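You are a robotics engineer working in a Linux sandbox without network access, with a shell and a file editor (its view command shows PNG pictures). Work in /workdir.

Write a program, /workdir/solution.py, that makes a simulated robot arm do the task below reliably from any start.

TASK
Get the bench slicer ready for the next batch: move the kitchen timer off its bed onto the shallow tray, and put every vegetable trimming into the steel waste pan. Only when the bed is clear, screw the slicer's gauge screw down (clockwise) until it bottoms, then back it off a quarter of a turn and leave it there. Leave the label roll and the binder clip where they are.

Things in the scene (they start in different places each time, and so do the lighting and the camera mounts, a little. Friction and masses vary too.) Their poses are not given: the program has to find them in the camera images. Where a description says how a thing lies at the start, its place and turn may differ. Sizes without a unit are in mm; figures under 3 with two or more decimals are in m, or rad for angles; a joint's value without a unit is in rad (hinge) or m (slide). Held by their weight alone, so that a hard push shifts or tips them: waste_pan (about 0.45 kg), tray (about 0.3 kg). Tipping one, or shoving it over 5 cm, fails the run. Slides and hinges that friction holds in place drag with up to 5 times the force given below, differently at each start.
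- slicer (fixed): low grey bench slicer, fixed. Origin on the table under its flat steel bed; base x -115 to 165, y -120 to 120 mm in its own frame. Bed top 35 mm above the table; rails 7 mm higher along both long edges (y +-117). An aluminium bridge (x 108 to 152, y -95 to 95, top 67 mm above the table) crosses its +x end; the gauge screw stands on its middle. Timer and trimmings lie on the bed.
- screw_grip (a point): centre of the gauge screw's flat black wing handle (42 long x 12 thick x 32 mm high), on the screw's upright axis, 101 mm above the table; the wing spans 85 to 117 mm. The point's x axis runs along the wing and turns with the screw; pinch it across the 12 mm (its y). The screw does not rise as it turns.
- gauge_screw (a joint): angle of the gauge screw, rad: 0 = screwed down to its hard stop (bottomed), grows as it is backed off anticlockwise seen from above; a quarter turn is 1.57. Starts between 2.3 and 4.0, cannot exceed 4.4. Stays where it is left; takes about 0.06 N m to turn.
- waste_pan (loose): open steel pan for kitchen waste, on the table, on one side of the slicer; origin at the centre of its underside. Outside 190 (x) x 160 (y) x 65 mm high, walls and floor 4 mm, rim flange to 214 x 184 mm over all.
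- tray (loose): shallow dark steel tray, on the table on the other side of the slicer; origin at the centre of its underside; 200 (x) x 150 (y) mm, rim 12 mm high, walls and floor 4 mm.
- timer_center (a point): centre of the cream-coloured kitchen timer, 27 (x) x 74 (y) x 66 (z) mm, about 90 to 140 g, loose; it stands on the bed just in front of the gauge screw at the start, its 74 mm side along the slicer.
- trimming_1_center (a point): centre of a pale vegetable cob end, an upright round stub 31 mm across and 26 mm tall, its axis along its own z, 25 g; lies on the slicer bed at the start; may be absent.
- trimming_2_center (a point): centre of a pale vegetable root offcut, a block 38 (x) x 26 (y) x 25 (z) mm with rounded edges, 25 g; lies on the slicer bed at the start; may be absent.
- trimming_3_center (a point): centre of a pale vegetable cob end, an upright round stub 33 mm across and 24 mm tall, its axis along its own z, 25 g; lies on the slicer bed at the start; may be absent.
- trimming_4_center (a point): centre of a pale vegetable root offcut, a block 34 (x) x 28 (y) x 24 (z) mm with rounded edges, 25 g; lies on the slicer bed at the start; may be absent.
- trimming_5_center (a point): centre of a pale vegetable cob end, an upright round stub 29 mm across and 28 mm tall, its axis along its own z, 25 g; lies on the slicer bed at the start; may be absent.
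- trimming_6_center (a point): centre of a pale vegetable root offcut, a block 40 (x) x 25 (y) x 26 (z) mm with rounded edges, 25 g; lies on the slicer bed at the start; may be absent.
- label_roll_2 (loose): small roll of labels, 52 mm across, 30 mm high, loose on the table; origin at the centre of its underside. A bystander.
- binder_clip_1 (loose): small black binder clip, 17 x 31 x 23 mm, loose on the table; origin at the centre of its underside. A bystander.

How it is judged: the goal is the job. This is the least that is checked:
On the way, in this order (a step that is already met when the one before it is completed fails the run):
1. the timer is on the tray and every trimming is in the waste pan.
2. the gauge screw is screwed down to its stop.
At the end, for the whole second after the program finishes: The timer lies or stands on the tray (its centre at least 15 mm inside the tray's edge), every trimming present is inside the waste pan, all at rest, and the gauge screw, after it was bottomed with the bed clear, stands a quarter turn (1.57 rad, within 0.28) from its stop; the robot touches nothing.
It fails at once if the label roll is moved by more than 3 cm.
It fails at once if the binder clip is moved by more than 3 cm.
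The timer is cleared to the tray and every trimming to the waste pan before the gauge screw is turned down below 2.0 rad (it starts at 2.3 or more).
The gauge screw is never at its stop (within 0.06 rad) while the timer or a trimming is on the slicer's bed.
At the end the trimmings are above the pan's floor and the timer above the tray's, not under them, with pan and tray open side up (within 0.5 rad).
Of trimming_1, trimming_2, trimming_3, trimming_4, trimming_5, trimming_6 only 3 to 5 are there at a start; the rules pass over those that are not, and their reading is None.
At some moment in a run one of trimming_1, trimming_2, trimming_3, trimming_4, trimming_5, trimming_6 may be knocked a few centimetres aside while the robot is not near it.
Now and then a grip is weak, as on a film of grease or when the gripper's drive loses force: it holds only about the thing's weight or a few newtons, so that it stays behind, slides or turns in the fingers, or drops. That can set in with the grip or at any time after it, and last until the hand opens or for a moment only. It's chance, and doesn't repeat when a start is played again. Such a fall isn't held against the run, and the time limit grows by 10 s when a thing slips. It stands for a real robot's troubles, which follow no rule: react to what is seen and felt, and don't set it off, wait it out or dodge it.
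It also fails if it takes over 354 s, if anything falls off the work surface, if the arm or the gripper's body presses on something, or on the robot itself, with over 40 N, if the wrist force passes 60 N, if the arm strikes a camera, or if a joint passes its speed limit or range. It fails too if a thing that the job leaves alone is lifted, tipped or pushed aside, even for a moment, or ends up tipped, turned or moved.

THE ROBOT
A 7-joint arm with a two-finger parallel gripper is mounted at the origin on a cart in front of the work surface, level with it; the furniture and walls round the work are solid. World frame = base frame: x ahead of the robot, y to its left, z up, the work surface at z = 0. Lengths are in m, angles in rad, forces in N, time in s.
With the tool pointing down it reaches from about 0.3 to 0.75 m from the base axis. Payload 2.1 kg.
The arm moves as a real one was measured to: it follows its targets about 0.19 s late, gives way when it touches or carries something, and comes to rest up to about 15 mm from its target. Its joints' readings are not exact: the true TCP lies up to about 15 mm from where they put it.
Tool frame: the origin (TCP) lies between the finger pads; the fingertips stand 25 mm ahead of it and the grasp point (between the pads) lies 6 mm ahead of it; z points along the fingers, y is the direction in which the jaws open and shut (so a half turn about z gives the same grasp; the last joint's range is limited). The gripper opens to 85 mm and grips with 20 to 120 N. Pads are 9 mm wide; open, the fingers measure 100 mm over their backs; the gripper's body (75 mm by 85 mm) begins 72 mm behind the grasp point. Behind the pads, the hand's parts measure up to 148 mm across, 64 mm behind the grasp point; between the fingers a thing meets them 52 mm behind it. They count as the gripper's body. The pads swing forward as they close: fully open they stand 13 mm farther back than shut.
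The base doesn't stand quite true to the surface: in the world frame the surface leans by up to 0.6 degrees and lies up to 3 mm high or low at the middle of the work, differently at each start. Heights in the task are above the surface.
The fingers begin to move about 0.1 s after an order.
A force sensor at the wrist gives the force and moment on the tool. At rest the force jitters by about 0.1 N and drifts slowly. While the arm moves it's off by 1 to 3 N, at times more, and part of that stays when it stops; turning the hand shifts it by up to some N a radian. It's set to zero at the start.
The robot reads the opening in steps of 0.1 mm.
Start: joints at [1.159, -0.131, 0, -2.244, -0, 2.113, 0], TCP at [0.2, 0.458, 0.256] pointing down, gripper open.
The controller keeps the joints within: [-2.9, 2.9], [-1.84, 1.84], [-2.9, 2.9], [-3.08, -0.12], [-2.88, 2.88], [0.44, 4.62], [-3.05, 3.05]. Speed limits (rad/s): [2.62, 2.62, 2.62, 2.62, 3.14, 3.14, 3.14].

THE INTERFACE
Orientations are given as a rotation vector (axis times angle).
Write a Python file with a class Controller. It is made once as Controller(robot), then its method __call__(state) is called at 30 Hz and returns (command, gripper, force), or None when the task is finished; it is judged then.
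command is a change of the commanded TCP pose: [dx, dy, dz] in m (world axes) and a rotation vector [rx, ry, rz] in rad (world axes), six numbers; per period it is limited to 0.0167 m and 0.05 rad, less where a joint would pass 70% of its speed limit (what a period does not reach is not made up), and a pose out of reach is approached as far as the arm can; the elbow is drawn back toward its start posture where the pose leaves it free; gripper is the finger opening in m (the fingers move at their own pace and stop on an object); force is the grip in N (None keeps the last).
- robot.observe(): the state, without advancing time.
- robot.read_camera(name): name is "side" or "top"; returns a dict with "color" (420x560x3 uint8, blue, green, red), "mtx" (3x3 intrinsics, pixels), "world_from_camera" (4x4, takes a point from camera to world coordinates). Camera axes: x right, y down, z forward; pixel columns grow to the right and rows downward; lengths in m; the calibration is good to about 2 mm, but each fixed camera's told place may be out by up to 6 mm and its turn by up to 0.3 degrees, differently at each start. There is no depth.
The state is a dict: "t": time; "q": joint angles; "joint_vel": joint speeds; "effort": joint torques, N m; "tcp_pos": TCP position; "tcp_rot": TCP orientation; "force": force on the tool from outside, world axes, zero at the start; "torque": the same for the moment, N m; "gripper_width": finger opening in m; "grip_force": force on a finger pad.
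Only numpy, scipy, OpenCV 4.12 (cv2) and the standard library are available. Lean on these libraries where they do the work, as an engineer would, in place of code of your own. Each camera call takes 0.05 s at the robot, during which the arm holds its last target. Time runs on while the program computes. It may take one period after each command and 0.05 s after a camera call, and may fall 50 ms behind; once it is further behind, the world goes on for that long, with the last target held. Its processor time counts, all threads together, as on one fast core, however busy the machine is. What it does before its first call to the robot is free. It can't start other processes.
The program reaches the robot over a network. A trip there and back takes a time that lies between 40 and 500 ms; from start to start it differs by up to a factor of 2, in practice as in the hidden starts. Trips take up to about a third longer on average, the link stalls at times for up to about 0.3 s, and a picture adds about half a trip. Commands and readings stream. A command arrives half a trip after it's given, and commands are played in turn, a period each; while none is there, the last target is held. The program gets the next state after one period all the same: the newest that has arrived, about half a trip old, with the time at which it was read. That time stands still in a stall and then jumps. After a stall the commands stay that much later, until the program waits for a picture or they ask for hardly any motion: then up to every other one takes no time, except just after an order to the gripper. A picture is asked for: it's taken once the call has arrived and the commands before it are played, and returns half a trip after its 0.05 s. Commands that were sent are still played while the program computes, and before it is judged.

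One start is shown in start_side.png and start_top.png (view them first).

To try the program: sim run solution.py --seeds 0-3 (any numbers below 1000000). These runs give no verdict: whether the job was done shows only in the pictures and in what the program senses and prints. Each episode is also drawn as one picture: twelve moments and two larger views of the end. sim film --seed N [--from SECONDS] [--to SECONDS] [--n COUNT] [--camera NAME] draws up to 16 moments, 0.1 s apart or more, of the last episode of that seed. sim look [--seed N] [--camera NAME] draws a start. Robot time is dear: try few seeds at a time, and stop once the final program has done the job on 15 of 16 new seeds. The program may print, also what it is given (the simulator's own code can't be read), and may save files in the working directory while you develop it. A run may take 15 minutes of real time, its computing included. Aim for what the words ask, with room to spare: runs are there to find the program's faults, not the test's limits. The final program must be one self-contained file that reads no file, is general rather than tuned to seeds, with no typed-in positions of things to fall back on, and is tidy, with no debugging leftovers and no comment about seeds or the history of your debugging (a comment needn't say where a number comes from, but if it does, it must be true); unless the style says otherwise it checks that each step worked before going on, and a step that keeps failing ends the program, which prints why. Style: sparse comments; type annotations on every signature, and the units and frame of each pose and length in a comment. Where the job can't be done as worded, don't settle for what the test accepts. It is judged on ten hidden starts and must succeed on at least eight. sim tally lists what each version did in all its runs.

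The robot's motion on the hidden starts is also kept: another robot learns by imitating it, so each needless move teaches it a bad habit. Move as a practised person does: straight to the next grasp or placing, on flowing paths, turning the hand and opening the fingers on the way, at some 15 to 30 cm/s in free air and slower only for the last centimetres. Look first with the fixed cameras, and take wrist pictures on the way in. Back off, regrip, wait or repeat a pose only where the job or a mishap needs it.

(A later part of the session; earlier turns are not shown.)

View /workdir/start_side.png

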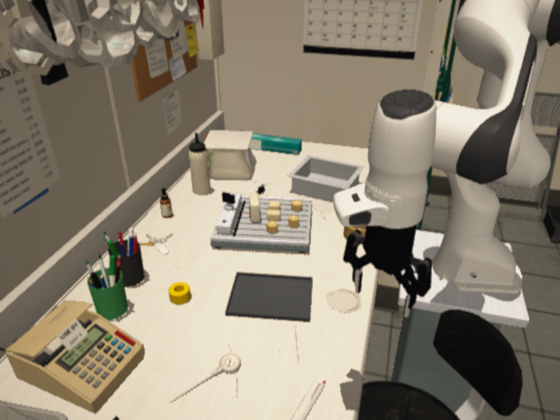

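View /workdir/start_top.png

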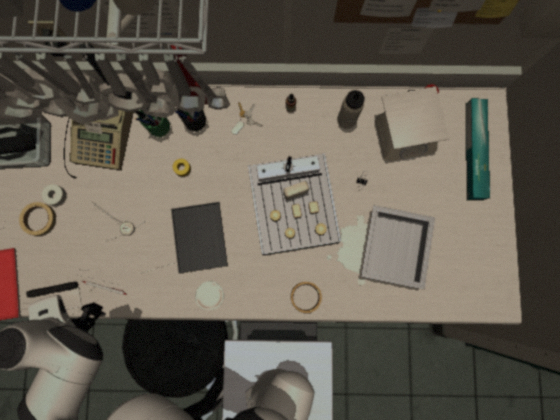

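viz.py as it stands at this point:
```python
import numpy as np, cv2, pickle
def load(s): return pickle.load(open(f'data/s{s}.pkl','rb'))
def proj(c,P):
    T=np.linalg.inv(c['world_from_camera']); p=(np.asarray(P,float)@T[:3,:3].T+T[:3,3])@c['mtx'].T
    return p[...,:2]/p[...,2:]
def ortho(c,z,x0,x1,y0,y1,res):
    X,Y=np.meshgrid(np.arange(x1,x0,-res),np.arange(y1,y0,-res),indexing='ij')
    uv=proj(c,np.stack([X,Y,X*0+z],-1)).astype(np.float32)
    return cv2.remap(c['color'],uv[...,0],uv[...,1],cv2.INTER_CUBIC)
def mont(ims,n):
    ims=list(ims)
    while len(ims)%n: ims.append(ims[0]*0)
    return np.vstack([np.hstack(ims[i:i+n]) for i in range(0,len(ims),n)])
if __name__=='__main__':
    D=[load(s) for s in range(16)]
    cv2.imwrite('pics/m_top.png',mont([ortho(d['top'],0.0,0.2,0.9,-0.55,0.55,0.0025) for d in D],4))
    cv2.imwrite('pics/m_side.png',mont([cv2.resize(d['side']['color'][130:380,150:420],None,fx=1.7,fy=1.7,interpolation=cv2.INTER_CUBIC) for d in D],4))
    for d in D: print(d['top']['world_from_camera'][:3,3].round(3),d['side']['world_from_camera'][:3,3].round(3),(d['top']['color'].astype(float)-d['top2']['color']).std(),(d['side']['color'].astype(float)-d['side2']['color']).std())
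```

```bash
cd /workdir; sed -i 's/BX=0.092/BX=0.100/' p1.py; cat > e1.py <<'E'
import numpy as np, pickle, time
from scipy.spatial.transform import Rotation as R
def down(y): return R.from_euler('z',y)*R.from_euler('x',np.pi)
class Controller:
    def __init__(s, robot): s.r=robot; s.g=None; s.log=[]; s.pics=[]; s.w=0.085
    def __call__(s, st):
        s.st=st
        if s.g is None:
            s.p=st['tcp_pos'].copy(); s.R=R.from_rotvec(st['tcp_rot']); s.yaw=1.159; s.g=s.run()
        n=next(s.g,None)
        if n is None:
            pickle.dump((s.log,s.pics),open('data/e_%d.pkl'%time.time_ns(),'wb')); return None
        p,y=n; Rn=down(y); c=np.r_[p-s.p,(Rn*s.R.inv()).as_rotvec()]; s.p=p.copy(); s.R=Rn; s.yaw=y
        s.log.append((st,p.copy(),y))
        return c,s.w,40
    def mv(s,p,y,T):
        p0=s.p.copy();y0=s.yaw;n=int(T*30)
        for i in range(1,n+1):
            u=i/n;u=u*u*(3-2*u); yield p0+(np.array(p)-p0)*u,y0+(y-y0)*u
    def hold(s,T):
        for i in range(int(T*30)): yield s.p,s.yaw
    def pic(s):
        d={n:s.r.read_camera(n) for n in('top','side')}; d['st']=s.r.observe(); d['i']=len(s.log); s.pics.append(d)
    def run(s):
        s.pic()
        for p,y,T in [((.5,.25,.17),1.57,2),((.55,.12,.17),1.57,1),((.6,0,.16),1.57,1),((.6,0,.16),.8,1),((.6,0,.16),0,1),((.6,0,.16),-.8,1),((.6,0,.16),-1.57,1),((.45,-.35,.13),-1.57,2.2),((.45,-.35,.13),-.5,1.2),((.5,0,.17),0,2),((.45,.35,.13),0.5,2),((.45,.35,.13),1.57,1.2),((.32,.07,.12),0,2)]:
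            yield from s.mv(p,y,T); yield from s.hold(1.5); s.pic()
        s.w=0.05
        yield from s.mv((.32,.07,.05),0,1); yield from s.hold(1); f0=s.st['force'].copy()
        while s.st['force'][2]-f0[2]<15 and s.p[2]>-0.02: yield s.p-[0,0,.0003],0
        yield from s.hold(1); s.pic()
        yield from s.mv((.32,.07,.05),0,2);yield from s.hold(1)
E
sim run e1.py --seeds 0; mv data/e_*.pkl data/e1_0.pkl; cat > a1.py <<'E'
from viz import *
from scipy.spatial.transform import Rotation as R
import sys
np.set_printoptions(precision=1,suppress=True,linewidth=200)
log,pics=pickle.load(open(sys.argv[1],'rb'))
def down(y): return R.from_euler('z',y)*R.from_euler('x',np.pi)
for i,(st,p,y) in enumerate(log):
    if i%8==0: print(i,'%.2f'%st['t'],p*1000,'%.2f'%y,(st['tcp_pos']-p)*1000,(R.from_rotvec(st['tcp_rot'])*down(y).inv()).as_rotvec()*1000,st['force'],st['torque']*100,'%.1f'%(st['gripper_width']*1000))
ims=[]
for k in('side','top'):
  ims=[]
  for d in pics:
    c=d[k];u=proj(c,d['st']['tcp_pos']+[0,0,.1]);t=proj(c,d['st']['tcp_pos'])
    im=cv2.resize(cv2.getRectSubPix(c['color'],(120,160),tuple(u.round()-.5)),None,fx=3,fy=3,interpolation=cv2.INTER_CUBIC)
    cv2.circle(im,tuple(((t-u.round()+[60.5,80.5])*3).astype(int)),2,(0,0,255),-1);ims.append(im)
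  cv2.imwrite(f'pics/{k}.png',mont(ims,5))
E
python3 a1.py data/e1_0.pkl
```

View /workdir/pics/side.png

View /workdir/pics/top.png

```text
seed 0: ran (59.81 s, 0.05 s of it while the program computed)
  peaks (forces smoothed over 0.04 s; joint_speed as a share of its limit): {'wrist_N': 24.27, 'joint_speed': 0.41}
seed 0 drawn, picture: /workdir/pics/film_17_0.png
1 run
0 0.00 [200.3 457.8 254.9] 1.16 [-0.2  0.2  0.1] [-2.8  1.2 -0.3] [0. 0. 0.] [-0.4 -0.2 -0.6] 85.4
8 0.82 [218.3 445.3 249.8] 1.18 [-18.2  12.6   5.2] [ -2.8   1.2 -25. ] [-0.  -0.2 -0.1] [0.7 0.1 1.3] 85.4
16 1.07 [258.6 417.4 238.3] 1.24 [-55.6  38.   15.3] [ -5.2   2.9 -80.2] [-0.9  0.8  0.3] [4.6 6.5 0.6] 85.0
24 1.35 [312.9 379.7 223. ] 1.31 [-81.5  55.5  22.4] [ -13.3   12.5 -120.5] [-0.8  1.  -0.9] [5.5 2.8 0. ] 85.0
32 1.62 [372.4 338.4 206.1] 1.40 [-91.6  61.9  26.8] [  -9.    16.3 -142.1] [-0.6  0.9  0.6] [ 0.1 -1.5  0.1] 85.0
40 1.88 [428.8 299.4 190.2] 1.47 [-91.2  59.5  27.8] [  -2.5   16.9 -142.7] [ 0.4  0.1 -0. ] [ 0.5 -2.1 -1.6] 85.0
48 2.15 [473.5 268.4 177.5] 1.53 [-80.2  45.   21.5] [  -4.2   11.4 -120.6] [-0.7  0.5 -0.7] [-3.8 -2.2 -0.3] 85.0
56 2.42 [497.8 251.5 170.6] 1.57 [-52.4  23.   14.3] [-12.9   4.8 -76.4] [ 0.   0.  -0.6] [-2.9 -3.9  0.3] 85.0
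64 2.67 [500. 250. 170.] 1.57 [-20.8   1.8   4.6] [-15.1   7.4 -31.9] [ 0.3  0.  -0.5] [-3.2 -6.2  1.4] 85.0
72 2.95 [500. 250. 170.] 1.57 [-4.8 -8.3 -0.8] [-19.6   8.3 -13. ] [ 0.3 -0.2 -0.2] [-4.2 -5.6  0.1] 85.0
80 3.22 [500. 250. 170.] 1.57 [-5.1 -4.9 -0.8] [-16.8   8.7  -7.3] [-0.2 -0.1  0.1] [-0.3 -1.7  0.3] 85.0
88 3.49 [500. 250. 170.] 1.57 [-5.2 -4.4 -1. ] [-14.1  10.3  -7.3] [-0.2  0.1  0. ] [-3.  -2.  -0.2] 85.0
96 3.75 [500. 250. 170.] 1.57 [-5.2 -4.2 -1.1] [-11.8  11.7  -7.7] [-0.2  0.  -0.3] [-2.7 -3.  -0.3] 85.0
104 4.02 [500. 250. 170.] 1.57 [-5.4 -3.7 -1.3] [-9.6 12.9 -7.5] [-0.5  0.1 -0.1] [-2.7 -1.4 -1.1] 85.0
112 4.91 [508.8 227.2 170. ] 1.57 [-14.3  19.7  -1.4] [-6.6 14.6 -7.5] [-0.  -0.  -0.2] [-2.8 -3.  -0.3] 85.0
120 5.17 [527.5 178.5 170. ] 1.57 [-30.   62.2  -1.4] [ -6.2  14.8 -11.2] [-0.9 -0.  -0.3] [ 4.7  2.  -0.2] 85.0
128 5.44 [544.8 133.5 170. ] 1.57 [-31.   70.1  -1.4] [ -5.3  15.1 -11.9] [-0.7  0.7  0.3] [ 1.4 -3.   0.2] 85.0
136 5.70 [550. 120. 170.] 1.57 [-18.2  31.3  -1. ] [ -6.2  14.  -13.3] [-0.2 -0.5  0.4] [-7.6 -4.2  0.4] 85.0
144 5.97 [550. 120. 170.] 1.57 [-7.2 -1.8  0.1] [ -6.1  10.6 -13.7] [ 0.5 -0.9  0.7] [-10.4  -7.2  -1.3] 85.0
152 6.23 [550. 120. 170.] 1.57 [-6.1 -3.1 -0.4] [ -6.3  10.8 -11.1] [-0.4 -0.   0.1] [-3.5 -1.6  0.6] 85.0
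160 6.49 [550. 120. 170.] 1.57 [-6.4 -1.2 -0.6] [-4.6 11.5 -8.2] [-0.1  0.2 -0.2] [-2.9 -4.4  0.2] 85.0
168 6.77 [550. 120. 170.] 1.57 [-6.3 -1.4 -0.7] [-2.5 12.  -9.2] [-0.2 -0.1  0. ] [-3.9 -2.1 -0.2] 85.0
176 7.04 [550. 120. 170.] 1.57 [-6.4 -1.  -0.7] [-0.5 12.5 -9.1] [-0.2  0.2  0.1] [-5.1 -1.4 -0.4] 85.0
184 7.92 [553.7 111.1 169.3] 1.57 [-10.1   8.5  -0.1] [ 2.7 13.3 -9.1] [-0.2  0.1  0.1] [-5.1 -2.2 -0.7] 85.0
192 8.20 [570.   71.9 166. ] 1.57 [-26.1  46.7   3.2] [  2.9  13.2 -10.8] [-0.6  0.7  0. ] [-1.  -0.9  0.9] 85.0
200 8.46 [589.2  25.9 162.2] 1.57 [-36.5  70.5   6.2] [  2.3  11.2 -11.9] [-0.9  0.8  0.4] [-2.1  0.2 -1.4] 85.0
208 8.73 [599.8   0.4 160. ] 1.57 [-27.5  46.8   4.6] [ -2.7   6.7 -11.7] [0.6 0.1 0.6] [-5.7 -2.4 -1.4] 85.0
216 9.00 [600.   0. 160.] 1.57 [-10.4   6.9   0.4] [ -9.7   1.3 -10.5] [-0.1 -1.   0.5] [-9.  -3.1 -0.3] 85.0
224 9.24 [600.   0. 160.] 1.57 [-4.1 -3.8 -2. ] [-12.3  -0.2 -10.7] [-0.2  0.  -0.1] [-4.1 -0.7 -0.4] 85.0
232 9.53 [600.   0. 160.] 1.57 [-3.4 -1.4 -1.9] [-11.1  -0.9  -7. ] [ 0.  -0.  -0.2] [-3.9 -1.   0.5] 85.0
240 9.81 [600.   0. 160.] 1.57 [-3.4 -0.9 -2. ] [-8.5 -0.8 -6.9] [-0.3 -0.2  0. ] [-5.9  1.1  1.2] 85.0
248 10.05 [600.   0. 160.] 1.57 [-3.3 -0.7 -2.1] [-6.1 -0.7 -7.3] [-0.3 -0.1 -0.1] [-5.9 -0.9  1. ] 85.0
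256 11.00 [600.   0. 160.] 1.56 [-3.2  0.3 -2.2] [-0.4 -0.6  2.5] [ 0.   0.  -0.1] [-6.8 -1.1  1.2] 85.0
264 11.27 [600.   0. 160.] 1.37 [-3.2  0.3 -2.2] [ -0.4  -0.6 192.3] [-0.2  0.1  0.1] [-5.5  0.1  1.3] 85.0
272 11.53 [600.   0. 160.] 1.07 [-3.2 -0.4 -2.2] [ -0.4  -0.5 411.8] [-0.4 -0.2  0. ] [-3.6  0.4  0.7] 85.0
280 11.79 [600.   0. 160.] 0.84 [-3.2 -0.4 -2.2] [ -0.4  -0.5 421.7] [-0.2 -0.2 -0.1] [-4.7 -1.8  0.2] 85.0
288 12.07 [600.   0. 160.] 0.80 [-3.2 -1.5 -2.1] [ -2.4  -0.6 169.2] [ 0.3  0.3 -0.2] [-1.7 -2.   0.7] 85.0
296 12.33 [600.   0. 160.] 0.80 [-3.1 -1.4 -2. ] [-3.4 -0.8 34.6] [0.3 0.2 0.3] [-1.5  0.8 -0.8] 85.0
304 12.60 [600.   0. 160.] 0.80 [-3.1 -1.4 -2. ] [-3.4 -0.9 15.6] [0.5 0.  0.2] [-0.8 -3.3 -0.4] 85.0
312 12.85 [600.   0. 160.] 0.80 [-3.1 -1.4 -2. ] [-3.4 -0.9 13.1] [0.1 0.  0.1] [-1.  -1.5  0.2] 85.0
320 13.14 [600.   0. 160.] 0.80 [-3.1 -1.4 -2. ] [-3.3 -0.9 11.9] [ 0.4 -0.   0.1] [-3.3 -2.3  0.4] 85.0
328 13.40 [600.   0. 160.] 0.80 [-3.2 -0.7 -2.1] [-2.  -0.8 11.4] [0.1 0.  0.1] [-1.6 -2.5  1.4] 85.0
336 14.30 [600.   0. 160.] 0.69 [-3.2 -0.2 -2.3] [  1.4  -0.6 120.5] [0.3 0.1 0.1] [-2.6 -2.4 -1.1] 85.0
344 14.57 [600.   0. 160.] 0.40 [-3.2 -0.2 -2.3] [  1.3  -0.7 368.7] [ 0.2 -0.2  0.2] [-1.8 -2.2  0.4] 85.0
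352 14.84 [600.   0. 160.] 0.11 [-3.2 -0.2 -2.3] [  1.3  -0.8 449.6] [-0.1  0.  -0.5] [-1.5 -3.9 -0.6] 85.0
360 15.10 [600.   0. 160.] 0.00 [-3.2 -0.8 -2.2] [ -0.1  -0.6 273.4] [0.3 0.4 0.5] [ 1.9 -4.3 -1.5] 85.0
368 15.37 [600.   0. 160.] 0.00 [-3.2 -0.9 -2.1] [-2.8 -0.8 62.9] [ 0.5 -0.5 -0.2] [ 0.  -5.3 -1.4] 85.0
376 15.63 [600.   0. 160.] 0.00 [-3.2 -0.8 -2.1] [-2.8 -0.8 17.7] [ 0.6 -0.5 -0.1] [ 0.3 -5.9 -0.8] 85.0
384 15.90 [600.   0. 160.] 0.00 [-3.2 -0.8 -2.1] [-2.8 -0.8 12.7] [ 0.6 -0.4 -0.1] [ 0.4 -6.  -0.8] 85.0
392 16.17 [600.   0. 160.] 0.00 [-3.2 -0.8 -2.1] [-2.8 -0.8 11.4] [ 0.6 -0.4  0. ] [ 1.4 -5.6  0.3] 85.0
400 16.40 [600.   0. 160.] 0.00 [-3.2 -0.6 -2.1] [-2.6 -0.8 10.7] [ 0.3 -0.5 -0.1] [ 1.8 -7.3 -0.5] 85.0
408 17.37 [600.   0. 160.] -0.04 [-3.2  0.2 -2.3] [ 1.5 -0.5 48.1] [ 0.4 -0.4 -0.1] [-0.3 -6.3 -0.3] 85.0
416 17.61 [600.   0. 160.] -0.28 [-3.2  0.2 -2.3] [  1.5  -0.7 287.1] [ 0.4  0.1 -0.1] [ 0.2 -6.3  0.7] 85.0
424 17.90 [600.   0. 160.] -0.59 [-3.2  0.1 -2.3] [  1.4  -0.8 450. ] [ 0.6  0.1 -0.1] [-0.1 -6.9 -1.3] 85.0
432 18.18 [600.   0. 160.] -0.79 [-3.2  0.  -2.3] [  1.2  -0.7 367.3] [ 0.4 -0.9 -0.5] [ 0.5 -8.5 -2.1] 85.0
440 18.43 [600.   0. 160.] -0.80 [-3.2 -0.7 -2.1] [ -2.2  -0.6 130.8] [-0.  -0.5  0.5] [  1.3 -10.   -0.1] 85.0
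448 18.71 [600.   0. 160.] -0.80 [-3.2 -0.4 -2.1] [-2.8 -0.8 23.2] [ 0.4 -0.6  0.1] [ -1.  -10.2   0.6] 85.0
456 18.97 [600.   0. 160.] -0.80 [-3.2 -0.4 -2.1] [-2.8 -0.8 12.9] [ 0.2 -0.6 -0.1] [ 0.6 -9.8 -1.6] 85.0
464 19.23 [600.   0. 160.] -0.80 [-3.2 -0.4 -2.1] [-2.8 -0.8 11. ] [ 0.4 -0.6  0.2] [  0.7 -10.   -1.4] 85.0
472 19.50 [600.   0. 160.] -0.80 [-3.2 -0.4 -2.1] [-2.8 -0.8 10.1] [ 0.3 -0.8  0. ] [ 0.1 -9.8 -0.9] 85.0
480 19.77 [600.   0. 160.] -0.80 [-3.2  0.2 -2.1] [-1.3 -0.7 11.9] [ 0.3 -0.8 -0. ] [ 0.3 -9.5 -0.6] 85.0
488 20.69 [600.   0. 160.] -0.97 [-3.2  0.5 -2.3] [  1.3  -0.6 174.6] [ 0.6 -0.8  0.3] [ 0.5 -9.3 -0.6] 85.0
496 20.96 [600.   0. 160.] -1.26 [-3.2  0.5 -2.3] [  1.3  -0.7 398. ] [ 0.6 -1.   0.1] [ -1.2 -10.7  -2.1] 85.0
504 21.23 [600.   0. 160.] -1.51 [-3.2  0.5 -2.3] [  1.3  -0.8 419.7] [ 1.2 -1.4  0.1] [ -1.1 -12.1  -1.2] 85.0
512 21.50 [600.   0. 160.] -1.57 [-3.2 -0.3 -2.2] [ -0.7  -0.6 189.1] [ 0.  -1.  -0.4] [ -3.2 -12.3  -2. ] 85.0
520 21.74 [600.   0. 160.] -1.57 [-3.2 -0.1 -2.1] [-2.1 -0.7 41.4] [ 0.  -0.9  0. ] [ -2.5 -11.5  -1.8] 85.0
528 22.02 [600.   0. 160.] -1.57 [-3.2 -0.1 -2.1] [-2.1 -0.8 13.9] [ 0.1 -0.9  0.1] [ -2.1 -13.2   0.6] 85.0
536 22.15 [600.   0. 160.] -1.57 [-3.2 -0.1 -2.1] [-2.1 -0.8 11.9] [-0.2 -0.9 -0. ] [ -3.6 -14.3  -1.5] 85.0
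544 22.54 [600.   0. 160.] -1.57 [-3.2 -0.1 -2.1] [-2.1 -0.8 10.2] [ 0.2 -1.2  0.1] [ -3.3 -12.3  -1.7] 85.0
552 22.82 [600.   0. 160.] -1.57 [-3.2 -0.1 -2.1] [-2.1 -0.8  9.5] [ 0.3 -0.7 -0.2] [ -3.8 -12.9  -0.3] 85.0
560 23.87 [596.5  -8.2 159.3] -1.57 [ 0.3  8.9 -1.6] [ 1.7 -0.4  8. ] [-0.1 -0.8  0. ] [ -3.4 -13.2  -1.7] 85.0
568 24.06 [582.6 -40.6 156.5] -1.57 [14.2 41.3  1.2] [ 1.8 -0.4  7.8] [-0.  -0.9 -0. ] [ -4.7 -12.8  -0.3] 85.0
576 24.38 [561.1 -90.7 152.2] -1.57 [34.7 78.7  4.7] [  1.9   1.3 -11.5] [-0.3 -1.4 -0.2] [ -6.9 -13.4  -0.9] 85.0
584 24.67 [ 535.2 -151.2  147. ] -1.57 [ 55.7 124.2   5.9] [  2.4  10.6 -15.2] [-0.1  0.5  0.3] [  4.7 -17.3  -1.8] 85.0
592 24.93 [ 508.1 -214.5  141.6] -1.57 [ 64.1 140.4   5.1] [  3.2  25.9 -15.5] [ 0.1 -0.1 -0.2] [ -1.8 -19.1  -0.4] 85.0
600 25.20 [ 483.  -273.1  136.6] -1.57 [ 63.  136.3   6.3] [  1.8  26.5 -16.2] [ 0.5 -1.5  0.8] [ -4.8 -14.1  -0.6] 85.0
608 25.46 [ 463.1 -319.5  132.6] -1.57 [ 54.7 120.8   5.7] [ -0.4  27.  -14.3] [-0.4 -0.5 -0.3] [ -6.  -17.1   0.6] 85.0
616 25.72 [ 451.6 -346.3  130.3] -1.57 [37.8 89.   5.3] [ -3.2  27.3 -11.5] [-1.  -0.7 -0.3] [ -6.7 -13.4  -0. ] 85.0
624 25.99 [ 450. -350.  130.] -1.57 [11.7 43.2  5.1] [-5.6 25.3 -8.3] [-0.9 -1.4  0.4] [ -7.4 -13.    0.4] 85.0
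632 26.27 [ 450. -350.  130.] -1.57 [-5.4 12.5  1.6] [-4.2 25.3 -7.5] [-0.4 -1.3 -0.1] [ -8.6 -12.   -0.2] 85.0
640 26.52 [ 450. -350.  130.] -1.57 [-8.8  2.5  0.2] [-5.5 26.  -8.3] [-0.1 -1.   0. ] [ -8.1 -12.6  -0.7] 85.0
648 26.79 [ 450. -350.  130.] -1.57 [-6.7  4.6 -0. ] [-2.8 23.9 -4.3] [-0.2 -0.9 -0.2] [ -4.9 -13.7  -0.7] 85.0
656 26.92 [ 450. -350.  130.] -1.57 [-6.4  4.9 -0.1] [-1.3 22.8 -4.3] [ 0.  -1.  -0.1] [ -5.3 -14.4  -0.4] 85.0
664 27.34 [ 450. -350.  130.] -1.57 [-6.   5.2 -0.4] [ 3.2 19.7 -5.4] [ 0.1 -1.   0.1] [ -6.1 -12.4   0.3] 85.0
672 28.42 [ 450. -350.  130.] -1.46 [-5.2  5.9 -0.6] [   7.9   16.2 -111.4] [-0.3 -0.8  0.3] [ -5.7 -13.2  -0.8] 85.0
680 28.72 [ 450. -350.  130.] -1.17 [-4.7  6.5 -0.7] [   6.6   16.8 -400.5] [ 0.1 -0.8  0.1] [ -6.7 -13.9   0. ] 85.0
688 28.97 [ 450. -350.  130.] -0.82 [-4.4  6.9 -0.7] [   5.2   17.5 -718.9] [ 0.5 -0.7  0.5] [ -7.1 -12.4  -0.6] 85.0
696 29.23 [ 450. -350.  130.] -0.56 [-3.9  7.3 -0.9] [   8.4   16.6 -764. ] [ 0.2 -1.8 -0.5] [ -6.2 -13.1  -0.2] 85.0
704 29.52 [ 450. -350.  130.] -0.50 [-4.1  6.6 -1.1] [  11.9   13.5 -468.8] [-0.2  0.4 -0.1] [ -3.  -10.7  -0.9] 85.0
712 29.77 [ 450. -350.  130.] -0.50 [-4.   6.4 -1.1] [  14.6   10.3 -176.5] [0.  0.  0.5] [-1.7 -9.2  0.9] 85.0
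720 30.03 [ 450. -350.  130.] -0.50 [-3.8  6.4 -1.1] [ 15.6   8.6 -38.4] [ 0.4 -0.8 -0. ] [-5.2 -9.5 -0.4] 85.0
728 30.15 [ 450. -350.  130.] -0.50 [-3.7  6.5 -1. ] [ 15.4   8.7 -25. ] [ 0.2 -0.8  0.2] [ -4.3 -11.1  -0.6] 85.0
736 30.57 [ 450. -350.  130.] -0.50 [-3.7  6.6 -1. ] [ 15.3   8.7 -17.7] [ 0.4 -0.8  0. ] [-2.1 -8.6 -0.4] 85.0
744 30.84 [ 450. -350.  130.] -0.50 [-3.7  6.6 -1. ] [ 15.3   8.7 -17.3] [ 0.5 -0.6  0.1] [-3.3 -8.2 -1.7] 85.0
752 31.82 [ 451.4 -340.2  131.1] -0.49 [-5.  -3.2 -2.1] [ 15.2   8.7 -30.9] [ 0.7 -0.6  0.3] [-2.5 -7.7 -1. ] 85.0
760 32.10 [ 456.9 -301.7  135.5] -0.43 [-10.5 -41.7  -6.5] [ 15.    9.2 -85.3] [ 0.6 -0.6 -0. ] [-2.6 -7.9 -0.3] 85.0
768 32.38 [ 465.2 -243.3  142.2] -0.35 [-16.  -96.2 -13.2] [  16.     9.  -158.4] [ 0.2 -1.5  0.2] [-8.6 -5.9 -1.2] 85.0
776 32.63 [ 475. -175.  150.] -0.25 [ -15.1 -135.2  -21.6] [  22.2   13.5 -203. ] [ 1.2 -1.8  0.1] [-9.2 -9.8 -0.3] 85.0
784 32.92 [ 484.8 -106.7  157.8] -0.15 [ -13. -139.  -22.] [  25.3   16.5 -196.8] [ 0.3 -1.  -0.1] [-7.4 -7.  -0.2] 85.0
792 33.18 [493.1 -48.3 164.5] -0.07 [ -12.1 -129.8  -19.6] [  20.7   17.  -183.1] [1.8 0.1 0.9] [-2.5 -7.4 -0.6] 85.0
800 33.46 [498.6  -9.8 168.9] -0.01 [ -8.1 -97.4 -15.5] [  12.1   11.3 -134.9] [ 0.7  0.8 -0.1] [-1.4 -7.3 -1.8] 85.0
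808 33.73 [500.   0. 170.] 0.00 [ -1.  -48.9 -10.1] [  6.8   1.  -63.8] [-0.1  0.2  0. ] [ 4.5 -6.5 -0.4] 85.0
816 34.00 [500.   0. 170.] 0.00 [ 2.3 -9.5 -7.2] [ 5.3 -4.5 -6.7] [ 0.8 -0.2  0.9] [ 6.2 -6.  -0.8] 85.0
824 34.27 [500.   0. 170.] 0.00 [ 2.6  1.4 -6.7] [ 5.  -5.5 10. ] [ 0.7 -0.2  0.1] [ 2.4 -3.6 -0.3] 85.0
832 34.52 [500.   0. 170.] 0.00 [ 2.6  0.1 -6.7] [ 5.  -5.5  7.3] [ 0.5 -0.4  0.3] [ 0.4 -4.6 -0.4] 85.0
840 34.80 [500.   0. 170.] 0.00 [ 2.6  0.1 -6.7] [ 5.  -5.5  7.4] [ 0.4 -0.2 -0. ] [-0.1 -4.5 -0.5] 85.0
848 35.05 [500.   0. 170.] 0.00 [ 2.6  0.2 -6.7] [ 5.  -5.5  7.6] [ 0.5 -0.4  0.1] [ 0.5 -5.1 -0.3] 85.0
856 36.08 [499.    6.9 169.2] 0.01 [ 3.6 -6.7 -5.9] [ 4.9 -5.4 -2.2] [ 0.5 -0.4  0.3] [-1.  -4.7 -1.6] 85.0
864 36.36 [494.   42.2 165.2] 0.06 [  8.6 -40.9  -1.9] [  5.1  -5.3 -50.6] [ 0.1 -1.2 -0.1] [-5.2 -5.   0.8] 85.0
872 36.62 [485.9  98.6 158.7] 0.14 [ 16.1 -78.2   4.5] [   5.4   -4.6 -100.5] [ 0.5 -0.3  0.3] [-4.7 -5.2  0.2] 85.0
880 36.88 [476.2 166.3 151. ] 0.24 [ 18.1 -99.4   9.1] [   4.4    3.3 -132.6] [ 0.1 -0.6  0.1] [-3.3 -7.2  0.8] 85.0
888 37.14 [466.4 235.1 143.1] 0.34 [  13.1 -106.2   13.6] [   2.5   11.  -145.8] [ 0.  -0.5  0.4] [-0.5 -6.4 -1.2] 85.0
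896 37.41 [457.8 295.3 136.2] 0.42 [   5.5 -100.9   13.3] [   2.2   13.9 -138.6] [ 0.9 -0.4  0.1] [ 0.2 -4.3  0. ] 85.0
904 37.68 [451.9 336.8 131.5] 0.48 [  1.3 -76.8  10.9] [  -0.2   12.  -101.6] [ 0.3 -0.   0.1] [ 2.9 -5.4 -1. ] 85.0
912 37.95 [450. 350. 130.] 0.50 [ -3.  -37.3   5.5] [  2.7   8.7 -45.2] [ 1.1 -0.1  1. ] [ 4.3 -5.5  0.7] 85.0
920 38.22 [450. 350. 130.] 0.50 [-6.4 -5.2  0.4] [ 9.7  8.5 -2. ] [0.2 0.2 0.4] [ 7.  -3.5  1.2] 85.0
928 38.48 [450. 350. 130.] 0.50 [-4.5 -1.4 -1.1] [8.7 7.  1.5] [0.4 0.1 0.1] [ 0.1 -4.1 -0.8] 85.0
936 38.76 [450. 350. 130.] 0.50 [-2.7 -3.  -1.4] [ 4.   3.4 -0.6] [ 0.6 -0.2  0.2] [ 1.9 -3.8 -0.4] 85.0
944 39.02 [450. 350. 130.] 0.50 [-2.3 -3.2 -1.8] [-0.2  0.6  0.5] [0.3 0.  0.1] [ 1.8 -2.7  0.4] 85.0
952 39.29 [450. 350. 130.] 0.50 [-1.7 -3.8 -2. ] [-4.2 -2.1  0.7] [ 0.2 -0.  -0. ] [ 2.7 -3.4 -0.2] 85.0
960 40.17 [450. 350. 130.] 0.54 [-0.6 -4.7 -2.4] [-10.9  -7.2 -35.3] [0.5 0.2 0.3] [ 3.5 -1.9  0.6] 85.0
968 40.43 [450. 350. 130.] 0.78 [-0.6 -4.7 -2.4] [ -10.2   -8.7 -272.8] [ 0.3 -0.   0.2] [ 4.6 -2.3 -1.4] 85.0
976 40.71 [450. 350. 130.] 1.12 [-0.9 -4.3 -2.4] [  -9.5   -9.9 -480.9] [ 0.4 -0.7  0.4] [4.2 0.2 2. ] 85.0
984 40.97 [450. 350. 130.] 1.43 [-0.8 -4.2 -2.3] [  -9.2  -10.2 -506.6] [ 0.3 -0.4 -0.2] [0.7 1.  0.3] 85.0
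992 41.23 [450. 350. 130.] 1.57 [-0.8 -4.2 -2.2] [  -9.3   -8.8 -314.9] [-0.2 -0.2  0.3] [-1.1 -0.3  1.1] 85.0
1000 41.51 [450. 350. 130.] 1.57 [-0.7 -4.2 -2.1] [ -9.1  -6.9 -72. ] [-0.3  0.2 -0.2] [-2.4  0.7 -0.3] 85.0
1008 41.77 [450. 350. 130.] 1.57 [-0.7 -4.2 -2.1] [ -9.3  -6.6 -15.7] [-0.4  0.3  0.2] [-2.7  0.9 -0.1] 85.0
1016 42.01 [450. 350. 130.] 1.57 [-0.7 -4.2 -2.1] [-9.2 -6.5 -9. ] [-0.2  0.1  0.2] [-1.1  0.8 -1.3] 85.0
1024 42.27 [450. 350. 130.] 1.57 [-0.7 -4.4 -2.3] [-8.8 -5.5 -8.2] [-0.1  0.   0. ] [-2.8  0.4  0.1] 85.0
1032 42.57 [450. 350. 130.] 1.57 [-0.8 -4.2 -2.4] [-9.  -5.2 -8. ] [-0.4  0.  -0. ] [-1.6 -0.3  0.7] 85.0
1040 43.44 [449.1 348.  129.9] 1.56 [ 0.3 -2.1 -2.6] [-9.4 -5.   3.5] [-0.1  0.1 -0.1] [-1.7  0.8  1.8] 85.0
1048 43.72 [438.5 325.2 129.1] 1.43 [10.9 20.6 -1.8] [ -9.6  -4.2 130.5] [-0.5  0.   0. ] [-1.8  0.1 -0.7] 85.0
1056 43.88 [419.1 283.5 127.6] 1.20 [31.1 60.7 -0.6] [ -7.4  -0.7 352.9] [0.1 0.1 0.5] [ 0.6 -0.9  0.3] 85.0
1064 44.24 [394.7 230.9 125.7] 0.90 [46.3 84.3 -4.2] [-14.6  20.2 493.8] [1.1 0.7 0.1] [ 3.3 -3.7  1.1] 85.0
1072 44.51 [368.9 175.3 123.8] 0.59 [ 55.7 103.1  -3.6] [-16.7  23.7 586.1] [1.1 1.5 0.1] [ 4.4 -4.4 -1.6] 85.0
1080 44.77 [345.4 124.7 122. ] 0.31 [ 53.8 100.2  -3.4] [-18.7  28.  576.7] [-0.3  0.4 -0.7] [ 5.5 -3.8  0.5] 85.0
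1088 45.05 [327.9  87.  120.6] 0.10 [43.1 79.6 -3. ] [-13.2  32.5 467.9] [ 0.4 -1.5  1.1] [ 2.2 -6.   0.6] 85.0
1096 45.30 [320.1  70.2 120. ] 0.00 [26.8 50.6 -3.1] [ -6.8  35.  301.3] [-0.4  0.1 -0.7] [ 0.6 -6.7 -0.8] 85.0
1104 45.56 [320.  70. 120.] 0.00 [ 8.5 17.3 -3.1] [ -1.3  32.4 105.1] [-0.3 -1.7 -0.1] [-0.7 -7.  -1.6] 85.0
1112 45.84 [320.  70. 120.] 0.00 [-0.5  3.3 -2.2] [ 2.5 25.9 17.2] [ 0.2 -0.7  0.2] [-0.2 -7.3  1.5] 85.0
1120 46.12 [320.  70. 120.] 0.00 [-1.1  3.2 -1.8] [ 2.9 24.2  8.5] [ 0.4 -0.4  0.1] [ 1.9 -8.3 -1. ] 85.0
1128 46.38 [320.  70. 120.] 0.00 [-1.1  3.2 -1.8] [ 2.9 24.2  7.8] [ 0.6 -0.3  0.1] [ 1.8 -7.   0.6] 85.0
1136 46.63 [320.  70. 120.] 0.00 [-1.1  3.2 -1.8] [ 2.9 24.2  7.7] [ 0.5 -0.2  0.2] [  2.3 -11.2   0.2] 85.0
1144 47.50 [320.   70.  119.1] 0.00 [-1.1  3.2 -0.9] [ 2.9 24.2  7.7] [ 0.5 -0.1 -0.2] [ 3.1 -9.2 -0.1] 85.0
1152 47.80 [320.   70.  101.9] 0.00 [-1.1  3.2 16.4] [ 2.9 24.2  7.7] [ 0.5 -0.1 -0.1] [ 1.8 -9.5 -0.5] 80.3
1160 48.06 [320.   70.   74.6] 0.00 [-1.6  3.2 40. ] [ 5.2 15.1  7.6] [ 0.8 -0.2  0.4] [ 0.9 -8.1 -0.5] 50.0
1168 48.31 [320.   70.   53.4] 0.00 [-3.   2.8 43.4] [6.1 5.8 7.4] [ 0.6 -0.5  0.5] [ 0.3 -5.5 -0.7] 50.0
1176 48.59 [320.  70.  50.] 0.00 [-3.4  1.9 18.6] [2.6 6.7 6.7] [ 0.3 -1.   0.4] [ 2.9 -5.7 -0.2] 50.0
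1184 48.86 [320.  70.  50.] 0.00 [-5.5  0.6  1.3] [-1.5 15.1  5.9] [ 0.3 -0.6 -0.2] [ 3.1 -7.   0.3] 50.0
1192 49.13 [320.  70.  50.] 0.00 [-5.7  0.5 -0. ] [-1.9 16.1  5.9] [ 0.5 -0.3  0.5] [ 3.1 -7.1 -0.8] 50.0
1200 49.39 [320.  70.  50.] 0.00 [-5.5  0.5  0.1] [-1.8 15.7  5.9] [ 0.4 -0.2  0.1] [ 3.  -7.9 -2.1] 50.0
1208 49.66 [320.   70.   48.2] 0.00 [-5.5  0.5  1.9] [-1.8 15.7  5.9] [ 0.6 -0.3  0. ] [ 2.6 -6.2 -0.8] 50.0
1216 49.92 [320.   70.   45.8] 0.00 [-5.3  0.6  4.3] [-1.7 15.   5.9] [ 0.5 -0.1 -0.1] [ 2.3 -6.6 -0.5] 50.0
1224 50.19 [320.   70.   43.4] 0.00 [-4.6  0.7  6.1] [-1.2 12.6  5.9] [ 0.3 -0.4  0.3] [ 3.8 -8.4 -1.1] 50.0
1232 50.47 [320.  70.  41.] 0.00 [-4.7  0.5  5.9] [-1.6 12.6  5.7] [ 0.4 -0.4  0.2] [ 3.5 -7.1  0.1] 50.0
1240 50.72 [320.   70.   38.6] 0.00 [-4.9  0.4  5.9] [-1.9 12.7  5.6] [ 0.4 -0.1 -0. ] [ 2.2 -7.4 -1. ] 50.0
1248 50.99 [320.   70.   36.2] 0.00 [-5.   0.2  5.9] [-2.2 12.6  5.5] [ 0.7 -0.   0.2] [ 2.5 -7.9 -1.1] 50.0
1256 51.24 [320.   70.   33.8] 0.00 [-5.1  0.1  6.9] [-2.4 12.6  5.5] [ 0.2 -0.2  0.4] [ 1.7 -7.2 -1.4] 50.0
1264 51.52 [320.   70.   31.4] 0.00 [-5.1  0.   7.1] [-2.6 12.1  5.4] [ 0.6 -0.1  0.1] [ 3.1 -6.7 -1.3] 50.0
1272 51.78 [320.  70.  29.] 0.00 [-5.3 -0.2  7. ] [-2.9 12.1  5.3] [ 0.5 -0.1  0.1] [ 3.3 -7.7 -0.7] 50.0
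1280 52.06 [320.   70.   26.6] 0.00 [-5.5 -0.3  6.9] [-3.3 11.9  5.3] [ 0.4 -0.2  0.1] [ 3.2 -7.8 -0.9] 50.0
1288 52.33 [320.   70.   24.2] 0.00 [-5.4 -0.4  7. ] [-3.6 11.8  5.3] [ 0.3 -0.5 -0.1] [ 2.7 -4.8 -0.6] 50.0
1296 52.59 [320.   70.   21.8] 0.00 [-5.3 -0.5  7.2] [-3.9 11.5  5.3] [-2.8 -0.1  8.8] [34.  96.6  9.6] 50.0
1304 52.87 [320.   70.   19.4] 0.00 [-5.3 -0.5  9.6] [-3.9 11.5  5.3] [-3.  -0.1  7.9] [27.4 99.7  9.5] 50.0
1312 53.12 [320.  70.  17.] 0.00 [-5.3 -0.5 12. ] [-3.9 11.5  5.3] [-3.6 -0.3  9.2] [ 31.1 119.8   8.9] 50.0
1320 53.39 [320.   70.   14.6] 0.00 [-5.2 -0.5 14.3] [-3.8 11.3  5.3] [-5.  -0.5 12.4] [ 35.4 164.1  13.4] 50.0
1328 53.67 [320.   70.   13.1] 0.00 [-5.2 -0.5 15.8] [-3.8 11.2  5.4] [-6.5 -0.9 16.4] [ 27.8 210.7  19.2] 50.0
1336 53.92 [320.   70.   13.1] 0.00 [-5.2 -0.4 15.7] [-3.6 10.2  5.5] [-8.  -1.5 20.7] [ 26.2 260.8  22.9] 50.0
1344 54.19 [320.   70.   13.1] 0.00 [-5.2 -0.4 15.7] [-3.5  9.8  5.5] [-8.9 -1.5 22.4] [ 30.2 282.5  26. ] 50.0
1352 54.46 [320.   70.   13.1] 0.00 [-5.2 -0.4 15.7] [-3.5  9.8  5.5] [-8.7 -1.4 22.2] [ 30.3 280.2  24.9] 50.0
1360 55.43 [320.   70.   13.8] 0.00 [-5.2 -0.4 15. ] [-3.5  9.8  5.5] [-8.9 -1.6 22.4] [ 31.9 279.2  25. ] 50.0
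1368 55.71 [320.   70.   17.5] 0.00 [-5.2 -0.4 11.3] [-3.5  9.8  5.5] [-8.8 -1.6 22.5] [ 30.8 279.3  23.2] 50.0
1376 55.99 [320.   70.   23.5] 0.00 [-5.2 -0.4  5.3] [-3.5  9.8  5.5] [-8.6 -1.3 22.7] [ 31.5 280.7  25.8] 50.0
1384 56.25 [320.   70.   30.6] 0.00 [-5.2 -0.4 -1.7] [-3.4  9.5  5.5] [-7.8 -1.8 17.4] [  7.8 248.1  23.1] 50.0
1392 56.52 [320.   70.   37.9] 0.00 [-5.1 -0.4 -8.9] [-3.3  9.2  5.5] [-5.7 -2.1  9.9] [-21.4 182.9  15.7] 50.0
1400 56.78 [320.   70.   44.2] 0.00 [ -4.2  -0.2 -14.6] [-2.9  7.6  5.4] [ 0.4 -0.9  0.1] [ 2.6 -4.7 -0.3] 50.0
1408 57.02 [320.   70.   48.6] 0.00 [ -0.2   0.7 -14.6] [-0.6 -0.8  5.1] [0.3 0.  0.2] [ 2.4 -5.4 -1.1] 50.0
1416 57.33 [320.  70.  50.] 0.00 [ 0.8  1.1 -9.1] [ 0.6 -2.1  4.6] [ 0.5 -0.6  0.1] [ 2.1 -4.3 -0.3] 50.0
1424 57.59 [320.  70.  50.] 0.00 [ 1.4  1.3 -5.4] [ 1.4 -3.2  4.4] [ 0.4 -0.4 -0.1] [ 1.8 -5.6 -0.8] 50.0
1432 57.85 [320.  70.  50.] 0.00 [ 1.5  1.3 -4.8] [ 1.5 -3.5  4.3] [ 0.4 -0.2  0.1] [ 2.1 -4.9 -0.6] 50.0
1440 58.12 [320.  70.  50.] 0.00 [ 1.5  1.3 -4.8] [ 1.5 -3.4  4.3] [ 0.4 -0.3  0. ] [ 1.9 -4.1 -0.7] 50.0
```

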